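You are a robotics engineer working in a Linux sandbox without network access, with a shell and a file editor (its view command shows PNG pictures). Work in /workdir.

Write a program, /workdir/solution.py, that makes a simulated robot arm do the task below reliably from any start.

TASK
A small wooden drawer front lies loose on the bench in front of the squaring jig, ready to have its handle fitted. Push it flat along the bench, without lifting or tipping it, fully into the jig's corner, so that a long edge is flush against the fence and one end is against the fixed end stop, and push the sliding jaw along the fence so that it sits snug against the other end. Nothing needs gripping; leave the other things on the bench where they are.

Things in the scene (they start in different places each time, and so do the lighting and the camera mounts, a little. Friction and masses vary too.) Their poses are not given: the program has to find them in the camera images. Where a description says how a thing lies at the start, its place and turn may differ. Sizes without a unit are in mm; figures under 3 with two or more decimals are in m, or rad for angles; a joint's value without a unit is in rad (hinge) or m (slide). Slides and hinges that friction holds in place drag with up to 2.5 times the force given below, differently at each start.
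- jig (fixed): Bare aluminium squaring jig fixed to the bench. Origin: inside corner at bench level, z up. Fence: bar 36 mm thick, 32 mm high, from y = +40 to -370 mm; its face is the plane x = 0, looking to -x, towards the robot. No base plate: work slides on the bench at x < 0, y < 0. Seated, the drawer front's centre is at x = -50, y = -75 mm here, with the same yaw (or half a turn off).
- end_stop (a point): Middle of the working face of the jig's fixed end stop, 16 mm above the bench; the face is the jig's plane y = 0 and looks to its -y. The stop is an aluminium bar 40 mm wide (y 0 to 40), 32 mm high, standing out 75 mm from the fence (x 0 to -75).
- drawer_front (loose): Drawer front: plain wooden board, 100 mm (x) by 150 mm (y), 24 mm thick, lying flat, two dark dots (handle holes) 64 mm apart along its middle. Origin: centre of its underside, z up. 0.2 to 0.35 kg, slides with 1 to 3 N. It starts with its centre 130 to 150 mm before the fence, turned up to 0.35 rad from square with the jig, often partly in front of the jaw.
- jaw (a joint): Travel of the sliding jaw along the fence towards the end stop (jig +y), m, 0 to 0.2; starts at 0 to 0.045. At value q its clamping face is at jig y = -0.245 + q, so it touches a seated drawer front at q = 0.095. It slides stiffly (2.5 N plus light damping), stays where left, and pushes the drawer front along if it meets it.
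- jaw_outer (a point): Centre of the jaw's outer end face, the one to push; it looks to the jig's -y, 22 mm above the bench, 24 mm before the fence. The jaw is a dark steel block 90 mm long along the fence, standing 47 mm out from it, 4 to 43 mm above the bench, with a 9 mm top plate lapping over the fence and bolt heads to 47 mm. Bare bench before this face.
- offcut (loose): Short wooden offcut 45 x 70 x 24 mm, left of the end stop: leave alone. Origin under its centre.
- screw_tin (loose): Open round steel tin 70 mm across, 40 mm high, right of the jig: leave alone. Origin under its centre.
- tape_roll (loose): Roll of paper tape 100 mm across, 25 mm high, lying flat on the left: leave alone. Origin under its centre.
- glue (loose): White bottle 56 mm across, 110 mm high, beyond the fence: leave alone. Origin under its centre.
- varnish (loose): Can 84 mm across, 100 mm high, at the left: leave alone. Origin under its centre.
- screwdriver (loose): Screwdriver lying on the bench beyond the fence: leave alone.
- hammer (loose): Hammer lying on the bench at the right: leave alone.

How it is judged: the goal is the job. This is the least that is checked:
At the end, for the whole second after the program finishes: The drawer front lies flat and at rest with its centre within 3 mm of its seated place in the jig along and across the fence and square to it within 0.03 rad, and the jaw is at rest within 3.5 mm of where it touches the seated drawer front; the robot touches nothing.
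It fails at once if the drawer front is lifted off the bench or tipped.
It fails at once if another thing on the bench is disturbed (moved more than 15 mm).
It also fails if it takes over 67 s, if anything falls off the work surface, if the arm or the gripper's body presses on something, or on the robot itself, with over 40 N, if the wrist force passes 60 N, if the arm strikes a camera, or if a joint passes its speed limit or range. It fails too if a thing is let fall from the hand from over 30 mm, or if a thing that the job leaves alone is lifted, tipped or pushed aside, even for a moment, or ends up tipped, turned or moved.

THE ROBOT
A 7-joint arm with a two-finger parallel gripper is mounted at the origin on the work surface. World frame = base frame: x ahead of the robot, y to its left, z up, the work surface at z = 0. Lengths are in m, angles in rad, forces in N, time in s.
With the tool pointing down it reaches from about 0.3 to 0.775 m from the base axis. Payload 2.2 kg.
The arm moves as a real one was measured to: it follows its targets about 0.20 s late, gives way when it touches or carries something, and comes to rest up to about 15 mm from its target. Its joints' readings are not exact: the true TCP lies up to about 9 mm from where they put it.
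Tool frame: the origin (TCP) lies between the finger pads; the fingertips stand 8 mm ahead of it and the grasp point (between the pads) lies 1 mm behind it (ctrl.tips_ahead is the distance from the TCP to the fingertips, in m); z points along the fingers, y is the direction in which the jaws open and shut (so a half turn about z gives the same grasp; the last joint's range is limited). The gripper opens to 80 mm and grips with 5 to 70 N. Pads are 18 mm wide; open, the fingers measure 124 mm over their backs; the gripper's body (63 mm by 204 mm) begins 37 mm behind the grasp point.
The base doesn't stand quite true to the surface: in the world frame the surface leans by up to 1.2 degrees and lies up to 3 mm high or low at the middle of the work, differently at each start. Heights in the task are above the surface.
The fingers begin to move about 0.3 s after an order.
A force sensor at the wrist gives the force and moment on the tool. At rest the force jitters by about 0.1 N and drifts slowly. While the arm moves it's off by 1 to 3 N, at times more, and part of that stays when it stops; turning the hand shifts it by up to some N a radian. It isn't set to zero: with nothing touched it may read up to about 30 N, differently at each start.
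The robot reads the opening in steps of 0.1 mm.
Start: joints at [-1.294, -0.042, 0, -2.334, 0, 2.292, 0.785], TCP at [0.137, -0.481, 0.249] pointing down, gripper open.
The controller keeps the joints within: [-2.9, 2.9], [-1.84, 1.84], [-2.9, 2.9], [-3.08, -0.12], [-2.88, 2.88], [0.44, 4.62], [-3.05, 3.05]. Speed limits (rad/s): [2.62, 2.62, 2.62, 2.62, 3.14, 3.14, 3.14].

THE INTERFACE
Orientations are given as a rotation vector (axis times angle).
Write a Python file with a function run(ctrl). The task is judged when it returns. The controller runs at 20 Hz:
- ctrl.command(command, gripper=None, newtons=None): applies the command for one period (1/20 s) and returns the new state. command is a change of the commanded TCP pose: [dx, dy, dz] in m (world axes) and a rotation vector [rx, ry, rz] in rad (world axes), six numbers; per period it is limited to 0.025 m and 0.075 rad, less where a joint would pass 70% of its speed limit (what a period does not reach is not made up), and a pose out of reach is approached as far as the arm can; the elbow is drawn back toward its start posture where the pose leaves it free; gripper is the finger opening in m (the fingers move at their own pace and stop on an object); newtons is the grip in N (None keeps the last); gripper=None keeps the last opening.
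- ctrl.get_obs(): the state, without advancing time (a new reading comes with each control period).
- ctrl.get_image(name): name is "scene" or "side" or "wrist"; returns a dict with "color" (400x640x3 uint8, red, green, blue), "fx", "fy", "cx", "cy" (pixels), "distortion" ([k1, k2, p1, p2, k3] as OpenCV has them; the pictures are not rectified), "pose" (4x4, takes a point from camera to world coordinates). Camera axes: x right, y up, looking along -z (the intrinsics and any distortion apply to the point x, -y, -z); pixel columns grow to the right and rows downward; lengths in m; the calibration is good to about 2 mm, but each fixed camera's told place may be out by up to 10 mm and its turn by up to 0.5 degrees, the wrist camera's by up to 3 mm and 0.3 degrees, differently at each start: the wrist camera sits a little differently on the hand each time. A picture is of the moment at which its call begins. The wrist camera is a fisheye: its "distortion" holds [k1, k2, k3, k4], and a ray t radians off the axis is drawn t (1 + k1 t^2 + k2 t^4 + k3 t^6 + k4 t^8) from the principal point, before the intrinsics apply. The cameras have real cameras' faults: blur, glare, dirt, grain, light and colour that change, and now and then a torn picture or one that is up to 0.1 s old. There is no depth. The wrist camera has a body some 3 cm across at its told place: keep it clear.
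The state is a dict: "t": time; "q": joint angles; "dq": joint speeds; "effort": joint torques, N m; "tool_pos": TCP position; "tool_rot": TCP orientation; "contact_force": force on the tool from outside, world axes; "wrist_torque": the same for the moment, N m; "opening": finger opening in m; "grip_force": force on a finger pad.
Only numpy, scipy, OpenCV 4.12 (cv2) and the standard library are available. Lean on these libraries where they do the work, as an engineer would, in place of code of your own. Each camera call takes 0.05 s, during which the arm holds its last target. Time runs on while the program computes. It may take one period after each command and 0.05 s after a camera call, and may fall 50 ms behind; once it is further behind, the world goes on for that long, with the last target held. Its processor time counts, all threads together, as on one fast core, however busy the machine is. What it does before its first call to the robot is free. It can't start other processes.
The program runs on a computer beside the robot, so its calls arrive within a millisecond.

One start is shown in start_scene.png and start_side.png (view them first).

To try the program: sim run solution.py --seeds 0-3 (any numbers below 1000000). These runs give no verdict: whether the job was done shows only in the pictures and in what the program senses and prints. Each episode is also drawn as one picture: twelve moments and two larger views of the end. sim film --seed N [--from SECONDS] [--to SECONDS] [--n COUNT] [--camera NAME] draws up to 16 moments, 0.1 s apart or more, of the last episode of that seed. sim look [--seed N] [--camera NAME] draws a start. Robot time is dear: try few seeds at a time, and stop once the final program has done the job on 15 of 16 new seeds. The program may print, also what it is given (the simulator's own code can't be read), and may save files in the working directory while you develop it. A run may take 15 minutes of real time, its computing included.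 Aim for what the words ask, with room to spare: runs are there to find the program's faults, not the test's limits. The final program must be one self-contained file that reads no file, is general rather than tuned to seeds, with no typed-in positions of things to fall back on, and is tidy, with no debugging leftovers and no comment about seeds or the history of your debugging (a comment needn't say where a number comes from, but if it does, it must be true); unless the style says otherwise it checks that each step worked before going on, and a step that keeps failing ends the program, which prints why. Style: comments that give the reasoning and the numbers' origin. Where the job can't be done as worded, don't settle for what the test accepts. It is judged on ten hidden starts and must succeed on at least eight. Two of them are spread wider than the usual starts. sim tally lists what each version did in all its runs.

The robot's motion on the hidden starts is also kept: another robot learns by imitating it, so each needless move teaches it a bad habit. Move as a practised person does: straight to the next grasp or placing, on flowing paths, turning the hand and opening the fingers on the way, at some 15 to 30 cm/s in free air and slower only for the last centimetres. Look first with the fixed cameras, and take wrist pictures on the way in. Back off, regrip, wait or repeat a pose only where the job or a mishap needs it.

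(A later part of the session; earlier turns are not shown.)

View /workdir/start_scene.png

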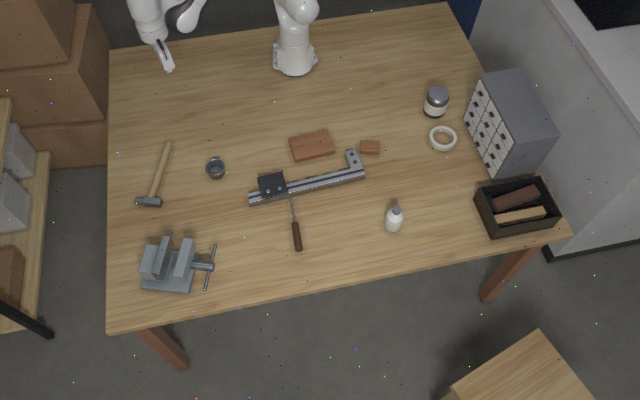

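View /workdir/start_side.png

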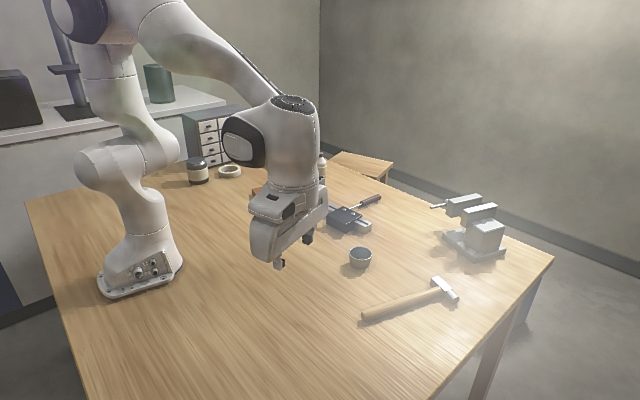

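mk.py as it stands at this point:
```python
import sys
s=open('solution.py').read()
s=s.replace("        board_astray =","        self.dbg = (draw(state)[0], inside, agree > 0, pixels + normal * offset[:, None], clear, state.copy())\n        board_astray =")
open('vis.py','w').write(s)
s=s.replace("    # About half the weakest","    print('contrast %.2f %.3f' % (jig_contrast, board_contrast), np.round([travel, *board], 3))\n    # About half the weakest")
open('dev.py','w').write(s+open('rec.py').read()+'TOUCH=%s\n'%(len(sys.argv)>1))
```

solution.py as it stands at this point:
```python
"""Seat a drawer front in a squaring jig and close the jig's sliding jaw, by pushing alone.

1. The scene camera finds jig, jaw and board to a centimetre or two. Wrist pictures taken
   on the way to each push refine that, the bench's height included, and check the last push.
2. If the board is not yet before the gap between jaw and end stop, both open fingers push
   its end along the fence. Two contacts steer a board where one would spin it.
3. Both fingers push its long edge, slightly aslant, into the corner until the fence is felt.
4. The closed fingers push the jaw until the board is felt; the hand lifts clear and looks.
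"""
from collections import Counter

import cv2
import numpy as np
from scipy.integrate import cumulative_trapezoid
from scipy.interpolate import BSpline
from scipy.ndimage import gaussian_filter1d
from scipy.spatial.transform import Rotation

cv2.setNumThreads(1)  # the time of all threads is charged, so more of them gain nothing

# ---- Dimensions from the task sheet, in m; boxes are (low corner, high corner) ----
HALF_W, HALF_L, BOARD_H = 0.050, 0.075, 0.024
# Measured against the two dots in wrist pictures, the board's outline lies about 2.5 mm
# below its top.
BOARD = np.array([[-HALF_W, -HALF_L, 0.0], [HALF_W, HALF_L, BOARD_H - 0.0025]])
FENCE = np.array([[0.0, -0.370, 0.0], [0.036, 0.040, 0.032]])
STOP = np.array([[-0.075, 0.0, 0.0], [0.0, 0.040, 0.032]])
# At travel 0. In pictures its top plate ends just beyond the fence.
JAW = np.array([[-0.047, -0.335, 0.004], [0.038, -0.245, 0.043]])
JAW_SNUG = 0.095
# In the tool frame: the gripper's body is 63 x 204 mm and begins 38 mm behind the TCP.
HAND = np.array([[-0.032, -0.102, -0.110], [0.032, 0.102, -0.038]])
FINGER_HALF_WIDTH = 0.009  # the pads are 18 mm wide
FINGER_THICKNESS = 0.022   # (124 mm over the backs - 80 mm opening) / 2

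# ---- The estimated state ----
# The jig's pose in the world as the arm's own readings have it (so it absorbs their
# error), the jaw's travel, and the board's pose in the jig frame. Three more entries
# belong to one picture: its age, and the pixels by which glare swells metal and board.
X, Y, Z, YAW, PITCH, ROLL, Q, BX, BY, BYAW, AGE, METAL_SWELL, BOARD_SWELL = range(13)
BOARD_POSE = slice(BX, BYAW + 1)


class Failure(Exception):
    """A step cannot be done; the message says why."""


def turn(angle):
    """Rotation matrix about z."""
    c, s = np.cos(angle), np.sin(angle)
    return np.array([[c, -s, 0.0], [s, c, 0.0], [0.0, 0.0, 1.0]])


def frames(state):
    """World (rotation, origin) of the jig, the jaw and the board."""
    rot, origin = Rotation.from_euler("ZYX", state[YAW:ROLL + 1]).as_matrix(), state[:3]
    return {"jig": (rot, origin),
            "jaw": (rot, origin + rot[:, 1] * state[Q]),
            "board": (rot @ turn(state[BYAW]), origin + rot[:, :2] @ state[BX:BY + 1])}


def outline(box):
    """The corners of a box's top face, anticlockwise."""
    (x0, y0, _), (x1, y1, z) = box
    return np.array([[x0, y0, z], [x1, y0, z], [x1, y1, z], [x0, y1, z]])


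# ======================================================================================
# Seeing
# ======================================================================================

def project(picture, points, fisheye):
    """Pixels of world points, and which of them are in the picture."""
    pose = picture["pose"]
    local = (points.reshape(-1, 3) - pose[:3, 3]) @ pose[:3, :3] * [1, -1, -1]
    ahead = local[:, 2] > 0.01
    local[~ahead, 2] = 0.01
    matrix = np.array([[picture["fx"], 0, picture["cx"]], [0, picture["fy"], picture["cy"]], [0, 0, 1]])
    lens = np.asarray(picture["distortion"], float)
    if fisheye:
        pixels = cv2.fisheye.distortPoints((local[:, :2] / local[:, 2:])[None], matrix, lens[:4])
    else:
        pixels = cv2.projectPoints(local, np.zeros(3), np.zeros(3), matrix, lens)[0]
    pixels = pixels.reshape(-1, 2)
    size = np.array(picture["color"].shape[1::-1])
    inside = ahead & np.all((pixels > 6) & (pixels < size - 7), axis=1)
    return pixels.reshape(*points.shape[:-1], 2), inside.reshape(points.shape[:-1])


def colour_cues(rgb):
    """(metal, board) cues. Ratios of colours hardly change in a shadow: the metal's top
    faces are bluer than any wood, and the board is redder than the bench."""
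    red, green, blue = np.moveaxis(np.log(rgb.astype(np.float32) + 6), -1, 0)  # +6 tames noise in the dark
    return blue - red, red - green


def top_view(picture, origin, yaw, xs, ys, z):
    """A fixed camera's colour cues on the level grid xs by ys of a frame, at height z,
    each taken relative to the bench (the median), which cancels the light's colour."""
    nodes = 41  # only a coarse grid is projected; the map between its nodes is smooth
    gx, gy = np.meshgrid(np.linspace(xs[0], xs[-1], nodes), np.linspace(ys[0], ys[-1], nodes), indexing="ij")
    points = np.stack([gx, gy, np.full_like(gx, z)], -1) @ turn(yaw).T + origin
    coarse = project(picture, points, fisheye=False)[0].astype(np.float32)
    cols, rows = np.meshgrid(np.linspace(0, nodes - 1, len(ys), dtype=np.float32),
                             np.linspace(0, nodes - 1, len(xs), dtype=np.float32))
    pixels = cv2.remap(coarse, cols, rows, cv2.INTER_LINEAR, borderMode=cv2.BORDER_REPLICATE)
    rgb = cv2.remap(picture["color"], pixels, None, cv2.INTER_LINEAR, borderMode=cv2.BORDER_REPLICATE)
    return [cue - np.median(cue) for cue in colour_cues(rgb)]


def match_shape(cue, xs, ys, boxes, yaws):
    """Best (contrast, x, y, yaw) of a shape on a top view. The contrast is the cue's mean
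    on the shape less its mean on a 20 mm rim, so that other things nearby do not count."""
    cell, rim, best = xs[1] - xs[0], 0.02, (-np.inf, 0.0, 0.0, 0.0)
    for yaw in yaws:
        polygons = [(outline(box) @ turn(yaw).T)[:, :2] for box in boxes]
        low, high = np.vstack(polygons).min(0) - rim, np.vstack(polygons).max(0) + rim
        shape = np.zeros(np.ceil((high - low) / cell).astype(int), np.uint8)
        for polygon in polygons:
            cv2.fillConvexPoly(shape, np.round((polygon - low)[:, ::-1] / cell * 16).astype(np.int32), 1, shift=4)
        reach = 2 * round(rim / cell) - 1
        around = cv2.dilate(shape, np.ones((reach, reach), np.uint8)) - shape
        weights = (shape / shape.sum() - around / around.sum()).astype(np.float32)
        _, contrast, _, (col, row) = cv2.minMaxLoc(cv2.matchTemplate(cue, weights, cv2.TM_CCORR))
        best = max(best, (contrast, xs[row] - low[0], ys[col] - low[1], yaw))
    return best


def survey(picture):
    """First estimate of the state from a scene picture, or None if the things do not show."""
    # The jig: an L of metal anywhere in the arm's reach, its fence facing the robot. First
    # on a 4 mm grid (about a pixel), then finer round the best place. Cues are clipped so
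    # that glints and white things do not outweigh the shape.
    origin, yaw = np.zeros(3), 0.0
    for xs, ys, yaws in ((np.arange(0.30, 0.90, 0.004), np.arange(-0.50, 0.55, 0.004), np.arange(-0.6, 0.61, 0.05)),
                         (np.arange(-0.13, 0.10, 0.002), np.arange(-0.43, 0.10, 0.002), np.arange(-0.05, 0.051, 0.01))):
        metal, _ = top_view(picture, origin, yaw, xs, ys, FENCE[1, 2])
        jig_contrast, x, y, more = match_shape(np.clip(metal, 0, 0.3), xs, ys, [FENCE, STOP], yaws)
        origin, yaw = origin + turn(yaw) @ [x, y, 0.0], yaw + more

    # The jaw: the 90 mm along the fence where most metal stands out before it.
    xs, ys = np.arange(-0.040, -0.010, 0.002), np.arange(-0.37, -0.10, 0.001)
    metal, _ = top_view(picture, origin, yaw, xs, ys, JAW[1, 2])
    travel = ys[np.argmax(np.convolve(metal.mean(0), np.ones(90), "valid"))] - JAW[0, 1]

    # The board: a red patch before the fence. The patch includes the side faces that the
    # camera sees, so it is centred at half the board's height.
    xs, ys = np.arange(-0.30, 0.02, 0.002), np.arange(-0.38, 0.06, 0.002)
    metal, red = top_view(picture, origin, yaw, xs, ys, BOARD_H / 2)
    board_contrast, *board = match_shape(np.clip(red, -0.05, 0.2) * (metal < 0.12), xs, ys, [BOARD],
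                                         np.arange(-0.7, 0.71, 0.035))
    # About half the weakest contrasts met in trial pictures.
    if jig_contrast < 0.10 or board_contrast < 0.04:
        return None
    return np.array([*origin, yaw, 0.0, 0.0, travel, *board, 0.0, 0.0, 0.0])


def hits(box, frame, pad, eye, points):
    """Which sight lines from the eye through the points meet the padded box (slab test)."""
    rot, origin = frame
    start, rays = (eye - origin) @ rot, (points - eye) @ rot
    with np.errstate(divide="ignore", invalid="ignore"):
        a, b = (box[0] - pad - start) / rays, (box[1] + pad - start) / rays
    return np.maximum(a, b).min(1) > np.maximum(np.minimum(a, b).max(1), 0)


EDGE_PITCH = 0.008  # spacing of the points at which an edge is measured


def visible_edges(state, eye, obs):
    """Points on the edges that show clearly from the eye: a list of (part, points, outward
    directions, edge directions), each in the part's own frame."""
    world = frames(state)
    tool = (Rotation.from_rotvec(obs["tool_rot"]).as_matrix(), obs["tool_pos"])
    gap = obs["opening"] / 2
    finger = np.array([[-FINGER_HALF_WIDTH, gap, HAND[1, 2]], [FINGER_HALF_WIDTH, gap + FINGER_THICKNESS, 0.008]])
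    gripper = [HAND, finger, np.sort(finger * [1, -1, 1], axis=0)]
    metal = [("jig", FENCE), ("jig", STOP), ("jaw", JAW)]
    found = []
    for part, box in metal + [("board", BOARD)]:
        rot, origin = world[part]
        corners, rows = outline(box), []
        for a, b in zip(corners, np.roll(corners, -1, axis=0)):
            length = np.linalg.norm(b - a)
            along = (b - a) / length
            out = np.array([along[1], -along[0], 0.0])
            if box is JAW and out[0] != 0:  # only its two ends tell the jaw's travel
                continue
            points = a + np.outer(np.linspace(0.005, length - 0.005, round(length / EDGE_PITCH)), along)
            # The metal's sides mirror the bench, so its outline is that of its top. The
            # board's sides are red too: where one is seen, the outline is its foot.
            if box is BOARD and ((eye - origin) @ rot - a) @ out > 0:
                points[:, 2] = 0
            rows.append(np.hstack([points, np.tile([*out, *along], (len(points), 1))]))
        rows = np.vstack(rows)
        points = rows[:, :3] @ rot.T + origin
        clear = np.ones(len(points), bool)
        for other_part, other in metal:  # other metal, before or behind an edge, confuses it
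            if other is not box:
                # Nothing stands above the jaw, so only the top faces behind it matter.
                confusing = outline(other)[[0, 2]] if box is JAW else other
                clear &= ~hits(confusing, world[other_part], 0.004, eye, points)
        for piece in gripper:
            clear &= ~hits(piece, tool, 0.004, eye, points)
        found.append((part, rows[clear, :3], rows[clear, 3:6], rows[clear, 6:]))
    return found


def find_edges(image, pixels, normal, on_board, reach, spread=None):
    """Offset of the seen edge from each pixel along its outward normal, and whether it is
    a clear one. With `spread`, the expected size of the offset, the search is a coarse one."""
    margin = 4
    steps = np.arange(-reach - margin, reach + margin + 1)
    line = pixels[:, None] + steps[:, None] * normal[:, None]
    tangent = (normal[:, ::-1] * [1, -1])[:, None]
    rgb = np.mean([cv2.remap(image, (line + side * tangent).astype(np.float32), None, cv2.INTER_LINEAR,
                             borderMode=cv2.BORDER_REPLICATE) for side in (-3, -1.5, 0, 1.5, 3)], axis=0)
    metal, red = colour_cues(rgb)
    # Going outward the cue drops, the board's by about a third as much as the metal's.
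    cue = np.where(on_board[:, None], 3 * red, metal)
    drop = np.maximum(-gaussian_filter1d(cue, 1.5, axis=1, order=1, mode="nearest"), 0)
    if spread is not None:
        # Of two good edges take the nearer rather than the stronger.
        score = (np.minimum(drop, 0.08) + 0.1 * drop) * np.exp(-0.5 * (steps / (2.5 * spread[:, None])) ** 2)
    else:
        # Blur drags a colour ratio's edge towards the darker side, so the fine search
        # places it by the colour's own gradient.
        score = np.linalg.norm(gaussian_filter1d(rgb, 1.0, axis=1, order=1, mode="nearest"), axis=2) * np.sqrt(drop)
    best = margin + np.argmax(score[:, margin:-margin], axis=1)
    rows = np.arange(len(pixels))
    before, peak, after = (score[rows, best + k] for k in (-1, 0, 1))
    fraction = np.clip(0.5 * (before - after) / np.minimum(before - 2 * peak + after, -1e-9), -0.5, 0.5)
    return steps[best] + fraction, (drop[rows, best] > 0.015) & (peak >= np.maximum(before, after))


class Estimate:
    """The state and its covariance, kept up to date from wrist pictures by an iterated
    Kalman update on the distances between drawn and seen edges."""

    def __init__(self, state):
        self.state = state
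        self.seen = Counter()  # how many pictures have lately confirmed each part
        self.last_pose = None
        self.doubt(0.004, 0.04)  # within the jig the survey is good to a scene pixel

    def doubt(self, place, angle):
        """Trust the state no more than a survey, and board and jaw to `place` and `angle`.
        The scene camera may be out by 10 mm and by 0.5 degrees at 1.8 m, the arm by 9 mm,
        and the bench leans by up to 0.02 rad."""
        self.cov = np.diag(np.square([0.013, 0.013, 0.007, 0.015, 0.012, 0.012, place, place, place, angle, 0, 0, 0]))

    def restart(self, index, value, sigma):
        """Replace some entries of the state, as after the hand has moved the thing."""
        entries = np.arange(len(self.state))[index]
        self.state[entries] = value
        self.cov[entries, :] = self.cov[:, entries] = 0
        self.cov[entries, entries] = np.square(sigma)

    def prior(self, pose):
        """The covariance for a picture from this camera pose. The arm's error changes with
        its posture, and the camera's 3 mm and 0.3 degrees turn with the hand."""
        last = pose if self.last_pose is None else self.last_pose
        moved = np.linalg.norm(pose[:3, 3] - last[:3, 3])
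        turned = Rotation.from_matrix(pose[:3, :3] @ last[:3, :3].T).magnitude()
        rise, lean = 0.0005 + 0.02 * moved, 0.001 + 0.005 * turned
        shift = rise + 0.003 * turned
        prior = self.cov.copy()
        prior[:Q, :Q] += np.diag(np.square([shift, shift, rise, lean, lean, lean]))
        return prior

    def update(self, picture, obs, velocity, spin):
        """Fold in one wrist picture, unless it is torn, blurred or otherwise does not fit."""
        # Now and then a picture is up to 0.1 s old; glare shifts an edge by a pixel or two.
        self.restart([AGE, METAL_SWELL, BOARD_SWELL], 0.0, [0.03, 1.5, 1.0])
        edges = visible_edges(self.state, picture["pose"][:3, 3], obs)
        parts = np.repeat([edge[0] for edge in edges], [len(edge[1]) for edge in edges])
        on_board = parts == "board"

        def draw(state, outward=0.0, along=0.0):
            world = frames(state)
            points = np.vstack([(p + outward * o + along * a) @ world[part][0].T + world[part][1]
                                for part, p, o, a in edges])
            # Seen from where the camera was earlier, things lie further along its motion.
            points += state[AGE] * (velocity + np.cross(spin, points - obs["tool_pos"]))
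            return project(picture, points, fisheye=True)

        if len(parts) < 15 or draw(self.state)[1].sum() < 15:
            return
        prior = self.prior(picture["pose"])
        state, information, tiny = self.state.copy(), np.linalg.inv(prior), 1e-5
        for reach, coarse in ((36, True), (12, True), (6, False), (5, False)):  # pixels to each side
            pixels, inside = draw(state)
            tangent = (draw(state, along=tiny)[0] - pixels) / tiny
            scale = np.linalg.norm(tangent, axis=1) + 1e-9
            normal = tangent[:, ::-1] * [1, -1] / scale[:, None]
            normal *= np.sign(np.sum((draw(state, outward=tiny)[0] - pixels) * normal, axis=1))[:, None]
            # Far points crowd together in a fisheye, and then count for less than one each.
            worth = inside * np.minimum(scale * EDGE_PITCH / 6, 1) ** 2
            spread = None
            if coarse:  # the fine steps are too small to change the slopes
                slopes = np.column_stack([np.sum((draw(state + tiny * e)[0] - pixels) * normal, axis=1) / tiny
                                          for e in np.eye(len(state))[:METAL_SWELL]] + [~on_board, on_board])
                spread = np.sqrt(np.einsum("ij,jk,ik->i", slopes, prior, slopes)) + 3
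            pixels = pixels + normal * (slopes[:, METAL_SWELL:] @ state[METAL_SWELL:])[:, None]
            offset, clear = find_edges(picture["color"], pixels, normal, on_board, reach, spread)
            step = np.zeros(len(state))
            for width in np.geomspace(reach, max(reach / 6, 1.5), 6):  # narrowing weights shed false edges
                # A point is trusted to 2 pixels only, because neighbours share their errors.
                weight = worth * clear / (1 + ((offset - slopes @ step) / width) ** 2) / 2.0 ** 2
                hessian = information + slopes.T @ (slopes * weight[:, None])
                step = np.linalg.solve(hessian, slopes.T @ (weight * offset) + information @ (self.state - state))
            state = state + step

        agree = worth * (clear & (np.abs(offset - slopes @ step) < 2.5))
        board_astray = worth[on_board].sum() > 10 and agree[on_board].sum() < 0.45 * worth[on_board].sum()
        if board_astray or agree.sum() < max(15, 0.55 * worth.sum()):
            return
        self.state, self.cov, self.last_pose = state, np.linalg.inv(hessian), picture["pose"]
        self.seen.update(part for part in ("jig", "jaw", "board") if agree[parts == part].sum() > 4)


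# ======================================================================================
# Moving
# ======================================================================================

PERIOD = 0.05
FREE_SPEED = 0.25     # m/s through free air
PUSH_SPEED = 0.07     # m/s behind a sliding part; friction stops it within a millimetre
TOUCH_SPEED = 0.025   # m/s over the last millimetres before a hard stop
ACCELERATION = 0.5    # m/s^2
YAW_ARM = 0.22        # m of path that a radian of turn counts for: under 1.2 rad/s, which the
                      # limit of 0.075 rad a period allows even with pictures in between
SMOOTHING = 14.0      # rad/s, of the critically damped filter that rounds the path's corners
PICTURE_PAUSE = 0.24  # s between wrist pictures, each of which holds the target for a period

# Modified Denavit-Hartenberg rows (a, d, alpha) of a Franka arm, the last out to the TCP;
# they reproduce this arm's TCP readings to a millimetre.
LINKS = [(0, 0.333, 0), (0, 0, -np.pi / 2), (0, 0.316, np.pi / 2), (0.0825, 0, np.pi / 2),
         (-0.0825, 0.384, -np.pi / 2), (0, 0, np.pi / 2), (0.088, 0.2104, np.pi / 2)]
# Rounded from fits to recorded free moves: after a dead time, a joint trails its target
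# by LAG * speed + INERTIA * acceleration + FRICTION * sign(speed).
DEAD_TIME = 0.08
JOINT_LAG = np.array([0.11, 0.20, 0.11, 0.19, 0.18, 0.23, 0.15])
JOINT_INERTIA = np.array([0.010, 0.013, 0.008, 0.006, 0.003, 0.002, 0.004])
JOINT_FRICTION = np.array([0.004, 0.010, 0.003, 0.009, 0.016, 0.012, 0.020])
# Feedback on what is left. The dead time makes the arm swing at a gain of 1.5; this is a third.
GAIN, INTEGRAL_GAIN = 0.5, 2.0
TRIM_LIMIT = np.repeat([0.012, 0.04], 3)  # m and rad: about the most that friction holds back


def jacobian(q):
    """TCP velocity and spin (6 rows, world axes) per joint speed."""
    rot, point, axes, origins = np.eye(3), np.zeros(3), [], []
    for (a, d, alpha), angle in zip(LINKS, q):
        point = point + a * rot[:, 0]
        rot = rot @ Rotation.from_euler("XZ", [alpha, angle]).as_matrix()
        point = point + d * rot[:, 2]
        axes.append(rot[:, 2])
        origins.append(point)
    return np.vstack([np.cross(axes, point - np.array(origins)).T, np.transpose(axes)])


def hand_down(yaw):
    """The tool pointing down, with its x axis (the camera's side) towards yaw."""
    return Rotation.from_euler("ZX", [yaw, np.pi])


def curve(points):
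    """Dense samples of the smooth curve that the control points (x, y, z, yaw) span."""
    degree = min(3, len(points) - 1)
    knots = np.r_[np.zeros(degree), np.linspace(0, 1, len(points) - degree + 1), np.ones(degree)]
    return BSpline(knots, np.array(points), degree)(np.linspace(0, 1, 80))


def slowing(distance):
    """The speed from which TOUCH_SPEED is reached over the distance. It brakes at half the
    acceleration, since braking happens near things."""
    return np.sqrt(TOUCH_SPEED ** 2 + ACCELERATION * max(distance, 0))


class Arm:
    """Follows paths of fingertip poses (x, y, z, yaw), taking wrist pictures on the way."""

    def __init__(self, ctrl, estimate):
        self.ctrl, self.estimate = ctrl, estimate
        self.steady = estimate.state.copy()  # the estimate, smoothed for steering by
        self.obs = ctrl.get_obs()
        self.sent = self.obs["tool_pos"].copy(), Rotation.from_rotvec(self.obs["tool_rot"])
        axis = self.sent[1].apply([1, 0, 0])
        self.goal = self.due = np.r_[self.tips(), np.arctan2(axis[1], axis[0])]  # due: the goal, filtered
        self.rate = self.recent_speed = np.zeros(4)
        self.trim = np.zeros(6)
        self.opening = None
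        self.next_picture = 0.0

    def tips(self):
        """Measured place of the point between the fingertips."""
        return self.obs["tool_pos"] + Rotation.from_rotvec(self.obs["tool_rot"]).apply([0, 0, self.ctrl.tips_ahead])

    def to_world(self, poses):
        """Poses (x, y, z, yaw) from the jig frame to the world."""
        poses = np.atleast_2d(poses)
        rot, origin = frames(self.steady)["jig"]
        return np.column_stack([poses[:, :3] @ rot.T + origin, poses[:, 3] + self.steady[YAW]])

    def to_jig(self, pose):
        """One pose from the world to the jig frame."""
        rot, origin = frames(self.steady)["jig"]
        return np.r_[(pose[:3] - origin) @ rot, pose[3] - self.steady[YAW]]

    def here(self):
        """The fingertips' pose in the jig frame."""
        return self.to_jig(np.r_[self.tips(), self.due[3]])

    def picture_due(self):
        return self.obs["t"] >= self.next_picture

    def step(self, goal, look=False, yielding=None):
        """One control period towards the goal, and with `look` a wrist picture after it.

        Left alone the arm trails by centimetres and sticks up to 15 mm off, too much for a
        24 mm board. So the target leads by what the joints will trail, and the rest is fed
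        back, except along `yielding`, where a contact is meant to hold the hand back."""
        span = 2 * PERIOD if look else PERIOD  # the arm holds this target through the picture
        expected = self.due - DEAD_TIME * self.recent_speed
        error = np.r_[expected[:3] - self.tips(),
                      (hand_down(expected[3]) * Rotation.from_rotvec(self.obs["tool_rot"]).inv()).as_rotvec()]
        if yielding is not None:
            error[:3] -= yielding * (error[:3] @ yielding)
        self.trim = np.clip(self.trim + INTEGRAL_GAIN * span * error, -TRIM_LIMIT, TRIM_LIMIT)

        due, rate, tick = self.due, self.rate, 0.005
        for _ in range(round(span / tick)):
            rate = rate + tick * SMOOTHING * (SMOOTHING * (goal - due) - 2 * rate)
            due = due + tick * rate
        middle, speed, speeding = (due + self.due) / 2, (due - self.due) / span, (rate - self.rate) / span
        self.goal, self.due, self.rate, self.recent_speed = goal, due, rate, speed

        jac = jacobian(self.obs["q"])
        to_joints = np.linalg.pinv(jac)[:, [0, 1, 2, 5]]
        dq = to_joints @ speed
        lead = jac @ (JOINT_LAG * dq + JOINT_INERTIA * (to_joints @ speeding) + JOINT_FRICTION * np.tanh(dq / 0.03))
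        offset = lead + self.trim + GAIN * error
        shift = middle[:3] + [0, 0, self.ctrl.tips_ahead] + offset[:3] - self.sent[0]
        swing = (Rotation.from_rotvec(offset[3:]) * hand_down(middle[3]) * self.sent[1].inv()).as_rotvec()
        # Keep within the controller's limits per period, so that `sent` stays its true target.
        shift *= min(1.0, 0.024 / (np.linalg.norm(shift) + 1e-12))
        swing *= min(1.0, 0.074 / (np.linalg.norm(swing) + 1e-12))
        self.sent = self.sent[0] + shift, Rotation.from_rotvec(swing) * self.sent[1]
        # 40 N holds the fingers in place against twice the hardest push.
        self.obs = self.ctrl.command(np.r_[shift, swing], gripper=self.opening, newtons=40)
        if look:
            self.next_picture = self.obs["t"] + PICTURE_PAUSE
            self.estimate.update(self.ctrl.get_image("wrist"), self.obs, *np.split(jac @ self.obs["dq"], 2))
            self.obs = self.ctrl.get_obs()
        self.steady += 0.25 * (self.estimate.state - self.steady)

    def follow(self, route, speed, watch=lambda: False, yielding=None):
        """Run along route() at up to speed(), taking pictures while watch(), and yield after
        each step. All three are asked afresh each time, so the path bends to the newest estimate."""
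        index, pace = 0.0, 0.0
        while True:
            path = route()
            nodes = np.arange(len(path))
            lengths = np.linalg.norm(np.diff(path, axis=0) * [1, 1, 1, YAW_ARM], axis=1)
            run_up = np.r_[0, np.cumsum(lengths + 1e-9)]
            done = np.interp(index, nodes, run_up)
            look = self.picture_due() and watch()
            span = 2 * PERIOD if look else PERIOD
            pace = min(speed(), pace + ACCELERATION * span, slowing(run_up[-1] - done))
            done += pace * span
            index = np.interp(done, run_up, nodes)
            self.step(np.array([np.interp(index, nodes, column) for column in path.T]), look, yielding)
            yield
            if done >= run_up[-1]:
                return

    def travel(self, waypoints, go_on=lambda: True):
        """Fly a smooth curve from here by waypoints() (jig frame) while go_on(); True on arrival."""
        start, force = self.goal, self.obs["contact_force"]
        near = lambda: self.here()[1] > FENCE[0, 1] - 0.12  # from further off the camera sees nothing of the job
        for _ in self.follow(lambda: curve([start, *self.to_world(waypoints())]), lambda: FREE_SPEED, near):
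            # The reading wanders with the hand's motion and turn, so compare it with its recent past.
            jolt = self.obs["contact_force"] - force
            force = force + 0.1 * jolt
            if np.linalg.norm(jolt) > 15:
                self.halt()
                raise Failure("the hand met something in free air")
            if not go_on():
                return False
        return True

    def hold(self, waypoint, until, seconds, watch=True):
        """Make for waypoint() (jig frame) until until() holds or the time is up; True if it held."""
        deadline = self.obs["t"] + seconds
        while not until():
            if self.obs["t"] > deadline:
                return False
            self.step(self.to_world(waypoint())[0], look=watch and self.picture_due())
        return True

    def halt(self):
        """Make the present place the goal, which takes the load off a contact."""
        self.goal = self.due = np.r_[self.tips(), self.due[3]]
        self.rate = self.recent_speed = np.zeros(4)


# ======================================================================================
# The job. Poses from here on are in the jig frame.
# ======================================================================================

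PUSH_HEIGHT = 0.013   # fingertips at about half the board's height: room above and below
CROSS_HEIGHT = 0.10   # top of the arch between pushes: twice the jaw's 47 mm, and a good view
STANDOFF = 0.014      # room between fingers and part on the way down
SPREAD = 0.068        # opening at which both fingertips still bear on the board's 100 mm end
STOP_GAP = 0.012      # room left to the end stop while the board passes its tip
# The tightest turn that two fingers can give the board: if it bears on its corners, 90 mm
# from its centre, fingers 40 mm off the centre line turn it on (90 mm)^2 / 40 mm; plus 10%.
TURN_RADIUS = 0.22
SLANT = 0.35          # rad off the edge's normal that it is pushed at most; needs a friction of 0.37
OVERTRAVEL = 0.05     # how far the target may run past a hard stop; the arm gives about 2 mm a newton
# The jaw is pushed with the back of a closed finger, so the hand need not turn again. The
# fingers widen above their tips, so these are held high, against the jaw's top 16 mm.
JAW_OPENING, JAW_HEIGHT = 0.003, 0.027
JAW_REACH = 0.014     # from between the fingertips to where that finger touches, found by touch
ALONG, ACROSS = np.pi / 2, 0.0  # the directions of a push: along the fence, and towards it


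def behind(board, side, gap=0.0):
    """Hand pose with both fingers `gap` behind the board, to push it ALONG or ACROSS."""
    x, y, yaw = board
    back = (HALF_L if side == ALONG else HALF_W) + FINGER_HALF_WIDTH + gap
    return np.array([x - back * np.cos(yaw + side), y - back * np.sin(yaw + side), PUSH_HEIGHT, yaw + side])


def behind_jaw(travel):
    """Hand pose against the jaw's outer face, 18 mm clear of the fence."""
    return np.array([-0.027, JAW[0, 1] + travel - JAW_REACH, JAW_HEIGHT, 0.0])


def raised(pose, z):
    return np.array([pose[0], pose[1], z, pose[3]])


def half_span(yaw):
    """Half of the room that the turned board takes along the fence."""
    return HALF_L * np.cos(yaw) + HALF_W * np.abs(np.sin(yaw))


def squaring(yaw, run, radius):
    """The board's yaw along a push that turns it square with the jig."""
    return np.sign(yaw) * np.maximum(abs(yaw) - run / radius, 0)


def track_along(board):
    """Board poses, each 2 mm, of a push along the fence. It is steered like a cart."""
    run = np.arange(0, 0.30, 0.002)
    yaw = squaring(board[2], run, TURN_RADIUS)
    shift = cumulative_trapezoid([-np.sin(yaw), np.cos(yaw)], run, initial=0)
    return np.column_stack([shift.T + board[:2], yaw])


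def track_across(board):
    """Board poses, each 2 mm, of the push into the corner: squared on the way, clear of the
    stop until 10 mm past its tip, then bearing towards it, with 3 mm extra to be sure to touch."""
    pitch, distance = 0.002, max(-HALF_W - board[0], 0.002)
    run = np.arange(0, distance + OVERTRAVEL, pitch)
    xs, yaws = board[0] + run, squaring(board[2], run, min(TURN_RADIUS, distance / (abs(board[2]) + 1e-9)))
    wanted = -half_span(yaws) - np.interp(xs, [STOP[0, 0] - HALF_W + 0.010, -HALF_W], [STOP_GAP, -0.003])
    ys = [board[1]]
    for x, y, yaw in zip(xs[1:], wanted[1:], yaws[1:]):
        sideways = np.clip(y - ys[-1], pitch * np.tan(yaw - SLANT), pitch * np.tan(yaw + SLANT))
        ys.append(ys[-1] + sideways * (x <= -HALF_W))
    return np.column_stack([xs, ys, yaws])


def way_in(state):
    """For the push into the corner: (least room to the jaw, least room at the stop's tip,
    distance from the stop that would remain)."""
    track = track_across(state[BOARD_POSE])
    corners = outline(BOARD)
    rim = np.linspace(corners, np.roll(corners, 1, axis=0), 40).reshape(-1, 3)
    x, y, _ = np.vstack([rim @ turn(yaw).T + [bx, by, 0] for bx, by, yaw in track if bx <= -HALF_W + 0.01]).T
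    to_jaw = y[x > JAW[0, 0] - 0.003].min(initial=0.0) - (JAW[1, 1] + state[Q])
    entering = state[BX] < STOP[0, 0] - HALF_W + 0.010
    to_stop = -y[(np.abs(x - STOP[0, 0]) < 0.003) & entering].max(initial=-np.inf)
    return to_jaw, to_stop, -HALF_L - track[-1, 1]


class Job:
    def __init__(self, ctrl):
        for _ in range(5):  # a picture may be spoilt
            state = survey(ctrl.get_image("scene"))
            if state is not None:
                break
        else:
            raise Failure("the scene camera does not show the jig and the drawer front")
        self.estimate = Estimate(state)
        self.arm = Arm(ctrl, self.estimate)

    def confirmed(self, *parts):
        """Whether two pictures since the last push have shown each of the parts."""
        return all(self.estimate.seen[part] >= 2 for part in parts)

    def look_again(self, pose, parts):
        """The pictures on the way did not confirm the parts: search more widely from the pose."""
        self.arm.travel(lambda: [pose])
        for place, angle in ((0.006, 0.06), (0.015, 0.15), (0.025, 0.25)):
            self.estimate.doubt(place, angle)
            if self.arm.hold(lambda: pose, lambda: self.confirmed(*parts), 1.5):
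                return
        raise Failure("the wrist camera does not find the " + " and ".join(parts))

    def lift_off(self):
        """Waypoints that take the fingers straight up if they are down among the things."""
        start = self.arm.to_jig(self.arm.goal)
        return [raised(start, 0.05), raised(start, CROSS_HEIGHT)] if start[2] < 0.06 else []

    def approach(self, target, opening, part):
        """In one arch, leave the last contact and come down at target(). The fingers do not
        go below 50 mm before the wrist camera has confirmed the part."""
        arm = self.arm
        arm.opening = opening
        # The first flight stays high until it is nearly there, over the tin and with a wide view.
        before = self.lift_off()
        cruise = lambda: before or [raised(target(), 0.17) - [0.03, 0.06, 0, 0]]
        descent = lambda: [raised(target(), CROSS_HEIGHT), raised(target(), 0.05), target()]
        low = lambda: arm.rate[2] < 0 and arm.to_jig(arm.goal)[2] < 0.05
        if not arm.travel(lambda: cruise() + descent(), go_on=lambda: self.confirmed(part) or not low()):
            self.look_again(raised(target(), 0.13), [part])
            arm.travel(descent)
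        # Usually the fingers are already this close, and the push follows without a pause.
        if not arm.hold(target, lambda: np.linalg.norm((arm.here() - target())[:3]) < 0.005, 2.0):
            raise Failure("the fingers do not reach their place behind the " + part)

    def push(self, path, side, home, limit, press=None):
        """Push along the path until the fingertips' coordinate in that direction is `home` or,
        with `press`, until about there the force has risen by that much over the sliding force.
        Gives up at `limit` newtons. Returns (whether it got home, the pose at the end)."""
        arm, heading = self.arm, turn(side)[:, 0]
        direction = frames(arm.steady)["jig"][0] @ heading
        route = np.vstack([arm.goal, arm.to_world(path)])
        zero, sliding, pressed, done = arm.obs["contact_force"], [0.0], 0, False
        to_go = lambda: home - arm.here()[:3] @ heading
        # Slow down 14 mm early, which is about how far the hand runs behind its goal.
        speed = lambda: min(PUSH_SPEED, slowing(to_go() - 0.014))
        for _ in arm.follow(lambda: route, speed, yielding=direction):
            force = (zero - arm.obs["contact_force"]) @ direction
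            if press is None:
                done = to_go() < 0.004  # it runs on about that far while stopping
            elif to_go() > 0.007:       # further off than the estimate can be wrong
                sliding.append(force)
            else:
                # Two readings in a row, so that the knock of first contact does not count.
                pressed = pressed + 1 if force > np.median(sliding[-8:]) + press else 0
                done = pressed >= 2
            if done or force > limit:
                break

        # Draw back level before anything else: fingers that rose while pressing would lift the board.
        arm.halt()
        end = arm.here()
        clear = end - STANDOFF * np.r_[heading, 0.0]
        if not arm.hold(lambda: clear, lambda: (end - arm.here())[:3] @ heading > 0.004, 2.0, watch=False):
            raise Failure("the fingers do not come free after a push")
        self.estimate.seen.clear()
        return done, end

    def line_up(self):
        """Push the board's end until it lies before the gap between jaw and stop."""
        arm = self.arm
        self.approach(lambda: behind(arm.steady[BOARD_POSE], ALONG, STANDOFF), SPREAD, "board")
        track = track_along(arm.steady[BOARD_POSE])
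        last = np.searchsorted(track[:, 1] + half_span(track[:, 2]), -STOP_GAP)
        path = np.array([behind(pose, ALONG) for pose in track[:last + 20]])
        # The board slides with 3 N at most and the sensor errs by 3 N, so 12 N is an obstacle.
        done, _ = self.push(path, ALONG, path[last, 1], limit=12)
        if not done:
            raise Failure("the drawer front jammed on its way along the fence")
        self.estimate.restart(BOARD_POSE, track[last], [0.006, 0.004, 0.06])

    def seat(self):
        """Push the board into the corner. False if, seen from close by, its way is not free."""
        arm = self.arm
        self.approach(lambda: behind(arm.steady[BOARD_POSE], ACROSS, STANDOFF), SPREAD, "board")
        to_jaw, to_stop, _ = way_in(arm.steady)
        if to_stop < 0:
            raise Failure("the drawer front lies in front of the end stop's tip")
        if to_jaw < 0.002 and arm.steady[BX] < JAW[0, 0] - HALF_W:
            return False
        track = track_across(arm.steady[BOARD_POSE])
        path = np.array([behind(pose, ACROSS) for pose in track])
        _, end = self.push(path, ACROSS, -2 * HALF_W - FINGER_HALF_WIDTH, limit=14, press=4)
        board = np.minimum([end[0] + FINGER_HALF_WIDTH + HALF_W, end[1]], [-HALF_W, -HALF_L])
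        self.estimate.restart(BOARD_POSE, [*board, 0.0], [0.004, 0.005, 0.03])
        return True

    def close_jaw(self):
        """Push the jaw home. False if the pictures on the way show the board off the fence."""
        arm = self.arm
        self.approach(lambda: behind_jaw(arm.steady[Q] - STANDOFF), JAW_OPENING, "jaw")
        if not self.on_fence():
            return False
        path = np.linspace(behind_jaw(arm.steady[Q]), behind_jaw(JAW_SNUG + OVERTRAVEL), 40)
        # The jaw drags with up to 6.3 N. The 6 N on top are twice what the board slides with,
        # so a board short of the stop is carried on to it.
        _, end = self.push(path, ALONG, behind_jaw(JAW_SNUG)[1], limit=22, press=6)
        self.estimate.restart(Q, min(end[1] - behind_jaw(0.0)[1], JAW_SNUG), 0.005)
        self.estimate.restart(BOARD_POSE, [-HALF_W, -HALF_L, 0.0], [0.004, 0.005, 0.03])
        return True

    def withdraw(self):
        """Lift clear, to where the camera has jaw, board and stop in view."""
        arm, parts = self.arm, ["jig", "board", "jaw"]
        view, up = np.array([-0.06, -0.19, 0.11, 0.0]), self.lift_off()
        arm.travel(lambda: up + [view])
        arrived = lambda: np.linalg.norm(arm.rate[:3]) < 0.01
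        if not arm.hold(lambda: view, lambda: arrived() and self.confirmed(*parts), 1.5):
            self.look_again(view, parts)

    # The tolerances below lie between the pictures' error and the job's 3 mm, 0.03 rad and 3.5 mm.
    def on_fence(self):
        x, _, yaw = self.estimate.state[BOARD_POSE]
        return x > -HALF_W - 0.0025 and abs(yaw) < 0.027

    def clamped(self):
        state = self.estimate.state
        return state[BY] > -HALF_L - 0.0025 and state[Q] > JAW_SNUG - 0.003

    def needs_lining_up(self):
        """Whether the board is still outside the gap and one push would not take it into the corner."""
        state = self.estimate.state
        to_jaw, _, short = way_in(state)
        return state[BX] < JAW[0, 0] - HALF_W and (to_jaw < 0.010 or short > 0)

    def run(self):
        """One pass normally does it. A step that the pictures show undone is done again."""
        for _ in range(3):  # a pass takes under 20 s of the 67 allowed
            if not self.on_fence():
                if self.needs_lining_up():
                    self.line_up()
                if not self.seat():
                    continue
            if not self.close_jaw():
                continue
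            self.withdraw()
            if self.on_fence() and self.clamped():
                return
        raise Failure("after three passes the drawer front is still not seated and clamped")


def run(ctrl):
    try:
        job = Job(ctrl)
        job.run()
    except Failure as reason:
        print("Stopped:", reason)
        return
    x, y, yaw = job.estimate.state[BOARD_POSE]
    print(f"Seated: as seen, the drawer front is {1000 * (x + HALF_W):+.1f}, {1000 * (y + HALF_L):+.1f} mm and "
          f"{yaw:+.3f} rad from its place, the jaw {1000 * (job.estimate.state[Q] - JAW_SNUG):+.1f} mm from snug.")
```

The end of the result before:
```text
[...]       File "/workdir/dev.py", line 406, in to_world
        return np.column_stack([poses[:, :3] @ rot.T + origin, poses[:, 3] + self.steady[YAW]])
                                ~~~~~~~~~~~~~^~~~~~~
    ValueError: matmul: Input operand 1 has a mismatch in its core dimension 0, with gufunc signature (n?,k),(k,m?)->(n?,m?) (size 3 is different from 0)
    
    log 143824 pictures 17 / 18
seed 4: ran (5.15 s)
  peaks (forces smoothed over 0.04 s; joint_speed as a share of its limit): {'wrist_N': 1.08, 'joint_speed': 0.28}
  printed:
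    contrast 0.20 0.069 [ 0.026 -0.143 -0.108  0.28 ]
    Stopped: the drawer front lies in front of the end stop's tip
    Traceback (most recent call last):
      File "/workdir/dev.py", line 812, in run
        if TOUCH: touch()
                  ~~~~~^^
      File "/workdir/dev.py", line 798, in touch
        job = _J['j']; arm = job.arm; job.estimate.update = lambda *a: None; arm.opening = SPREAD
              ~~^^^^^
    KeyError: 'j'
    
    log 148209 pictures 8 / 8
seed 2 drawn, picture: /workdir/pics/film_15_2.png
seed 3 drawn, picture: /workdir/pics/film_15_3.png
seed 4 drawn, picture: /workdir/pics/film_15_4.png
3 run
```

```bash
cd /workdir; python3 - <<'E'
s=open('solution.py').read()
a=s.index("    x, y, _ = np.vstack([rim");b=s.index("    return to_jaw, to_stop")
s=s[:a]+'''    x, y, _ = np.moveaxis([rim @ turn(yaw).T + [bx, by, 0] for bx, by, yaw in track], -1, 0)
    to_jaw = y[x > JAW[0, 0] - 0.003].min(initial=0.0) - (JAW[1, 1] + state[Q])
    to_stop = -y[(x > STOP[0, 0] - 0.003) & (track[:, :1] < PAST_TIP)].max(initial=-np.inf)
'''+s[b:]
s=s.replace("[STOP[0, 0] - HALF_W + 0.010, -HALF_W]","[PAST_TIP, -HALF_W]")
s=s.replace("# The tightest turn","PAST_TIP = STOP[0, 0] - HALF_W + 0.010  # the board's x when its edge is 10 mm past that tip\n# The tightest turn")
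s=s.replace("stop until 10 mm past its tip","stop until past its tip").replace("board_contrast < 0.04","board_contrast < 0.025")
open('solution.py','w').write(s)
E
python3 mk.py t; python3 -c "
from vis import *
for y in (-.085,-.095,-.11,-.12,-.13):
  print(y,[ (np.array(way_in(np.r_[np.zeros(6),.045,-.13,y,t]))*1e3).round().tolist() for t in (-.4,-.2,0,.2,.4)])
print(way_in(np.r_[np.zeros(6),.095,-.054,-.076,.04]))
"; sim run dev.py --seeds 2-4
```

```text
-0.085 [[22.0, 26.0, 11.0], [35.0, 19.0, -3.0], [42.0, 11.0, -3.0], [41.0, 7.0, -3.0], [43.0, 45.0, -2.0]]
-0.095 [[21.0, 34.0, 12.0], [35.0, 23.0, -3.0], [42.0, 15.0, -3.0], [41.0, 12.0, -3.0], [42.0, 55.0, -2.0]]
-0.11 [[11.0, 45.0, 22.0], [21.0, 37.0, 10.0], [27.0, 30.0, 6.0], [33.0, 21.0, 1.0], [42.0, 59.0, -2.0]]
-0.12 [[1.0, 55.0, 32.0], [11.0, 47.0, 20.0], [17.0, 40.0, 16.0], [23.0, 31.0, 11.0], [35.0, 68.0, -2.0]]
-0.13 [[-9.0, 65.0, 42.0], [1.0, 57.0, 30.0], [7.0, 50.0, 26.0], [13.0, 41.0, 21.0], [25.0, 78.0, 6.0]]
(np.float64(-0.0008887396224110111), np.float64(inf), np.float64(-0.0005057833118221056))
seed 2: ran (27.4 s)
  peaks (forces smoothed over 0.04 s; joint_speed as a share of its limit): {'wrist_N': 13.21, 'joint_speed': 0.45}
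  printed:
    contrast 0.21 0.052 [ 0.028 -0.132 -0.169 -0.175]
    push 4.5-6.7 [679.5, 224.1, 3.1, -100.4, -19.4, -3.1, 28.6, -137.0, -168.9, -146.7] [6, 5, 3] True to_go 1.7 z 12.3..15.3
    push 9.3-11.8 [673.2, 228.6, 11.1, -94.8, -23.1, 23.8, 29.9, -132.4, -85.7, -15.0] [9, 9, 3] True to_go -3.5 z 8.6..15.6
    push 13.9-16.3 [674.5, 227.8, 4.0, -100.7, -18.8, 13.7, 29.5, -49.8, -73.4, -9.3] [7, 6, 6] True to_go 1.0 z 27.3..28.8
    Seated: as seen, the drawer front is -1.0, +6.7 mm and -0.001 rad from its place, the jaw +2.9 mm from snug.
    TOUCH z 1.6
    TOUCH z 2.8
    Traceback (most recent call last):
      File "/workdir/dev.py", line 812, in run
        if TOUCH: touch()
                  ~~~~~^^
      File "/workdir/dev.py", line 807, in touch
        arm.travel(job.lift_off)
        ~~~~~~~~~~^^^^^^^^^^^^^^
      File "/workdir/dev.py", line 484, in travel
        for _ in self.follow(lambda: curve([start, *self.to_world(waypoints())]), lambda: FREE_SPEED, near):
                 ~~~~~~~~~~~^^^^^^^^^^^^^^^^^^^^^^^^^^^^^^^^^^^^^^^^^^^^^^^^^^^^^^^^^^^^^^^^^^^^^^^^^^^^^^^
      File "/workdir/dev.py", line 465, in follow
        path = route()
      File "/workdir/dev.py", line 484, in <lambda>
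        for _ in self.follow(lambda: curve([start, *self.to_world(waypoints())]), lambda: FREE_SPEED, near):
                                                    ~~~~~~~~~~~~~^^^^^^^^^^^^^
      File "/workdir/dev.py", line 406, in to_world
        return np.column_stack([poses[:, :3] @ rot.T + origin, poses[:, 3] + self.steady[YAW]])
                                ~~~~~~~~~~~~~^~~~~~~
    ValueError: matmul: Input operand 1 has a mismatch in its core dimension 0, with gufunc signature (n?,k),(k,m?)->(n?,m?) (size 3 is different from 0)
    
    log 146192 pictures 28 / 29
seed 3: ran (40.05 s)
  peaks (forces smoothed over 0.04 s; joint_speed as a share of its limit): {'wrist_N': 7.42, 'joint_speed': 0.43}
  printed:
    contrast 0.22 0.072 [ 0.007 -0.138 -0.141  0.175]
    push 4.8-6.6 [684.7, 180.7, 1.3, 33.9, -30.6, -14.5, 5.4, -142.3, -139.5, 161.5] [8, 7, 3] True to_go 2.7 z 10.6..15.6
    push 9.2-11.8 [681.3, 184.2, 7.3, 36.2, -33.7, 0.7, 5.7, -147.8, -86.8, 7.6] [7, 9, 3] True to_go -0.6 z 7.6..15.3
    push 16.5-17.9 [679.5, 183.6, 4.2, 30.9, -29.4, -3.2, 6.1, -60.7, -74.5, -10.8] [9, 5, 4] True to_go -1.7 z 8.6..14.4
    push 22.6-23.9 [680.4, 184.4, 4.0, 31.4, -26.4, -2.9, 6.1, -60.8, -75.0, -11.8] [10, 6, 6] True to_go -1.4 z 9.2..14.7
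    Stopped: after three passes the drawer front is still not seated and clamped
    TOUCH z 1.2
    TOUCH z -0.4
    TOUCH z 2.0
    Traceback (most recent call last):
      File "/workdir/dev.py", line 812, in run
        if TOUCH: touch()
                  ~~~~~^^
      File "/workdir/dev.py", line 807, in touch
        arm.travel(job.lift_off)
        ~~~~~~~~~~^^^^^^^^^^^^^^
      File "/workdir/dev.py", line 484, in travel
        for _ in self.follow(lambda: curve([start, *self.to_world(waypoints())]), lambda: FREE_SPEED, near):
                 ~~~~~~~~~~~^^^^^^^^^^^^^^^^^^^^^^^^^^^^^^^^^^^^^^^^^^^^^^^^^^^^^^^^^^^^^^^^^^^^^^^^^^^^^^^
      File "/workdir/dev.py", line 465, in follow
        path = route()
      File "/workdir/dev.py", line 484, in <lambda>
        for _ in self.follow(lambda: curve([start, *self.to_world(waypoints())]), lambda: FREE_SPEED, near):
                                                    ~~~~~~~~~~~~~^^^^^^^^^^^^^
      File "/workdir/dev.py", line 406, in to_world
        return np.column_stack([poses[:, :3] @ rot.T + origin, poses[:, 3] + self.steady[YAW]])
                                ~~~~~~~~~~~~~^~~~~~~
    ValueError: matmul: Input operand 1 has a mismatch in its core dimension 0, with gufunc signature (n?,k),(k,m?)->(n?,m?) (size 3 is different from 0)
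    
    log 143824 pictures 40 / 58
seed 4: ran (29.75 s)
  peaks (forces smoothed over 0.04 s; joint_speed as a share of its limit): {'wrist_N': 9.79, 'joint_speed': 0.31}
  printed:
    contrast 0.20 0.069 [ 0.026 -0.143 -0.108  0.28 ]
    push 3.8-6.7 [662.8, 122.2, 3.0, -93.2, 8.3, -8.9, 29.8, -142.4, -108.5, 253.8] [8, 8, 2] True to_go -0.4 z 9.4..14.7
    push 11.1-12.7 [661.4, 122.5, 1.3, -101.4, 8.3, -8.1, 29.6, -53.5, -75.2, -39.4] [13, 11, 10] True to_go -2.5 z 8.4..14.3
    push 17.1-18.4 [661.9, 122.4, 0.9, -100.5, 7.6, -7.6, 29.7, -53.0, -75.1, -27.5] [13, 11, 9] True to_go -1.2 z 9.7..15.5
    Stopped: after three passes the drawer front is still not seated and clamped
    TOUCH z 4.5
    TOUCH z 2.2
    Traceback (most recent call last):
      File "/workdir/dev.py", line 812, in run
        if TOUCH: touch()
                  ~~~~~^^
      File "/workdir/dev.py", line 807, in touch
        arm.travel(job.lift_off)
        ~~~~~~~~~~^^^^^^^^^^^^^^
      File "/workdir/dev.py", line 484, in travel
        for _ in self.follow(lambda: curve([start, *self.to_world(waypoints())]), lambda: FREE_SPEED, near):
                 ~~~~~~~~~~~^^^^^^^^^^^^^^^^^^^^^^^^^^^^^^^^^^^^^^^^^^^^^^^^^^^^^^^^^^^^^^^^^^^^^^^^^^^^^^^
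      File "/workdir/dev.py", line 465, in follow
        path = route()
      File "/workdir/dev.py", line 484, in <lambda>
        for _ in self.follow(lambda: curve([start, *self.to_world(waypoints())]), lambda: FREE_SPEED, near):
                                                    ~~~~~~~~~~~~~^^^^^^^^^^^^^
      File "/workdir/dev.py", line 406, in to_world
        return np.column_stack([poses[:, :3] @ rot.T + origin, poses[:, 3] + self.steady[YAW]])
                                ~~~~~~~~~~~~~^~~~~~~
    ValueError: matmul: Input operand 1 has a mismatch in its core dimension 0, with gufunc signature (n?,k),(k,m?)->(n?,m?) (size 3 is different from 0)
    
    log 148209 pictures 40 / 46
seed 2 drawn, picture: /workdir/pics/film_18_2.png
seed 3 drawn, picture: /workdir/pics/film_18_3.png
seed 4 drawn, picture: /workdir/pics/film_18_4.png
3 run
```

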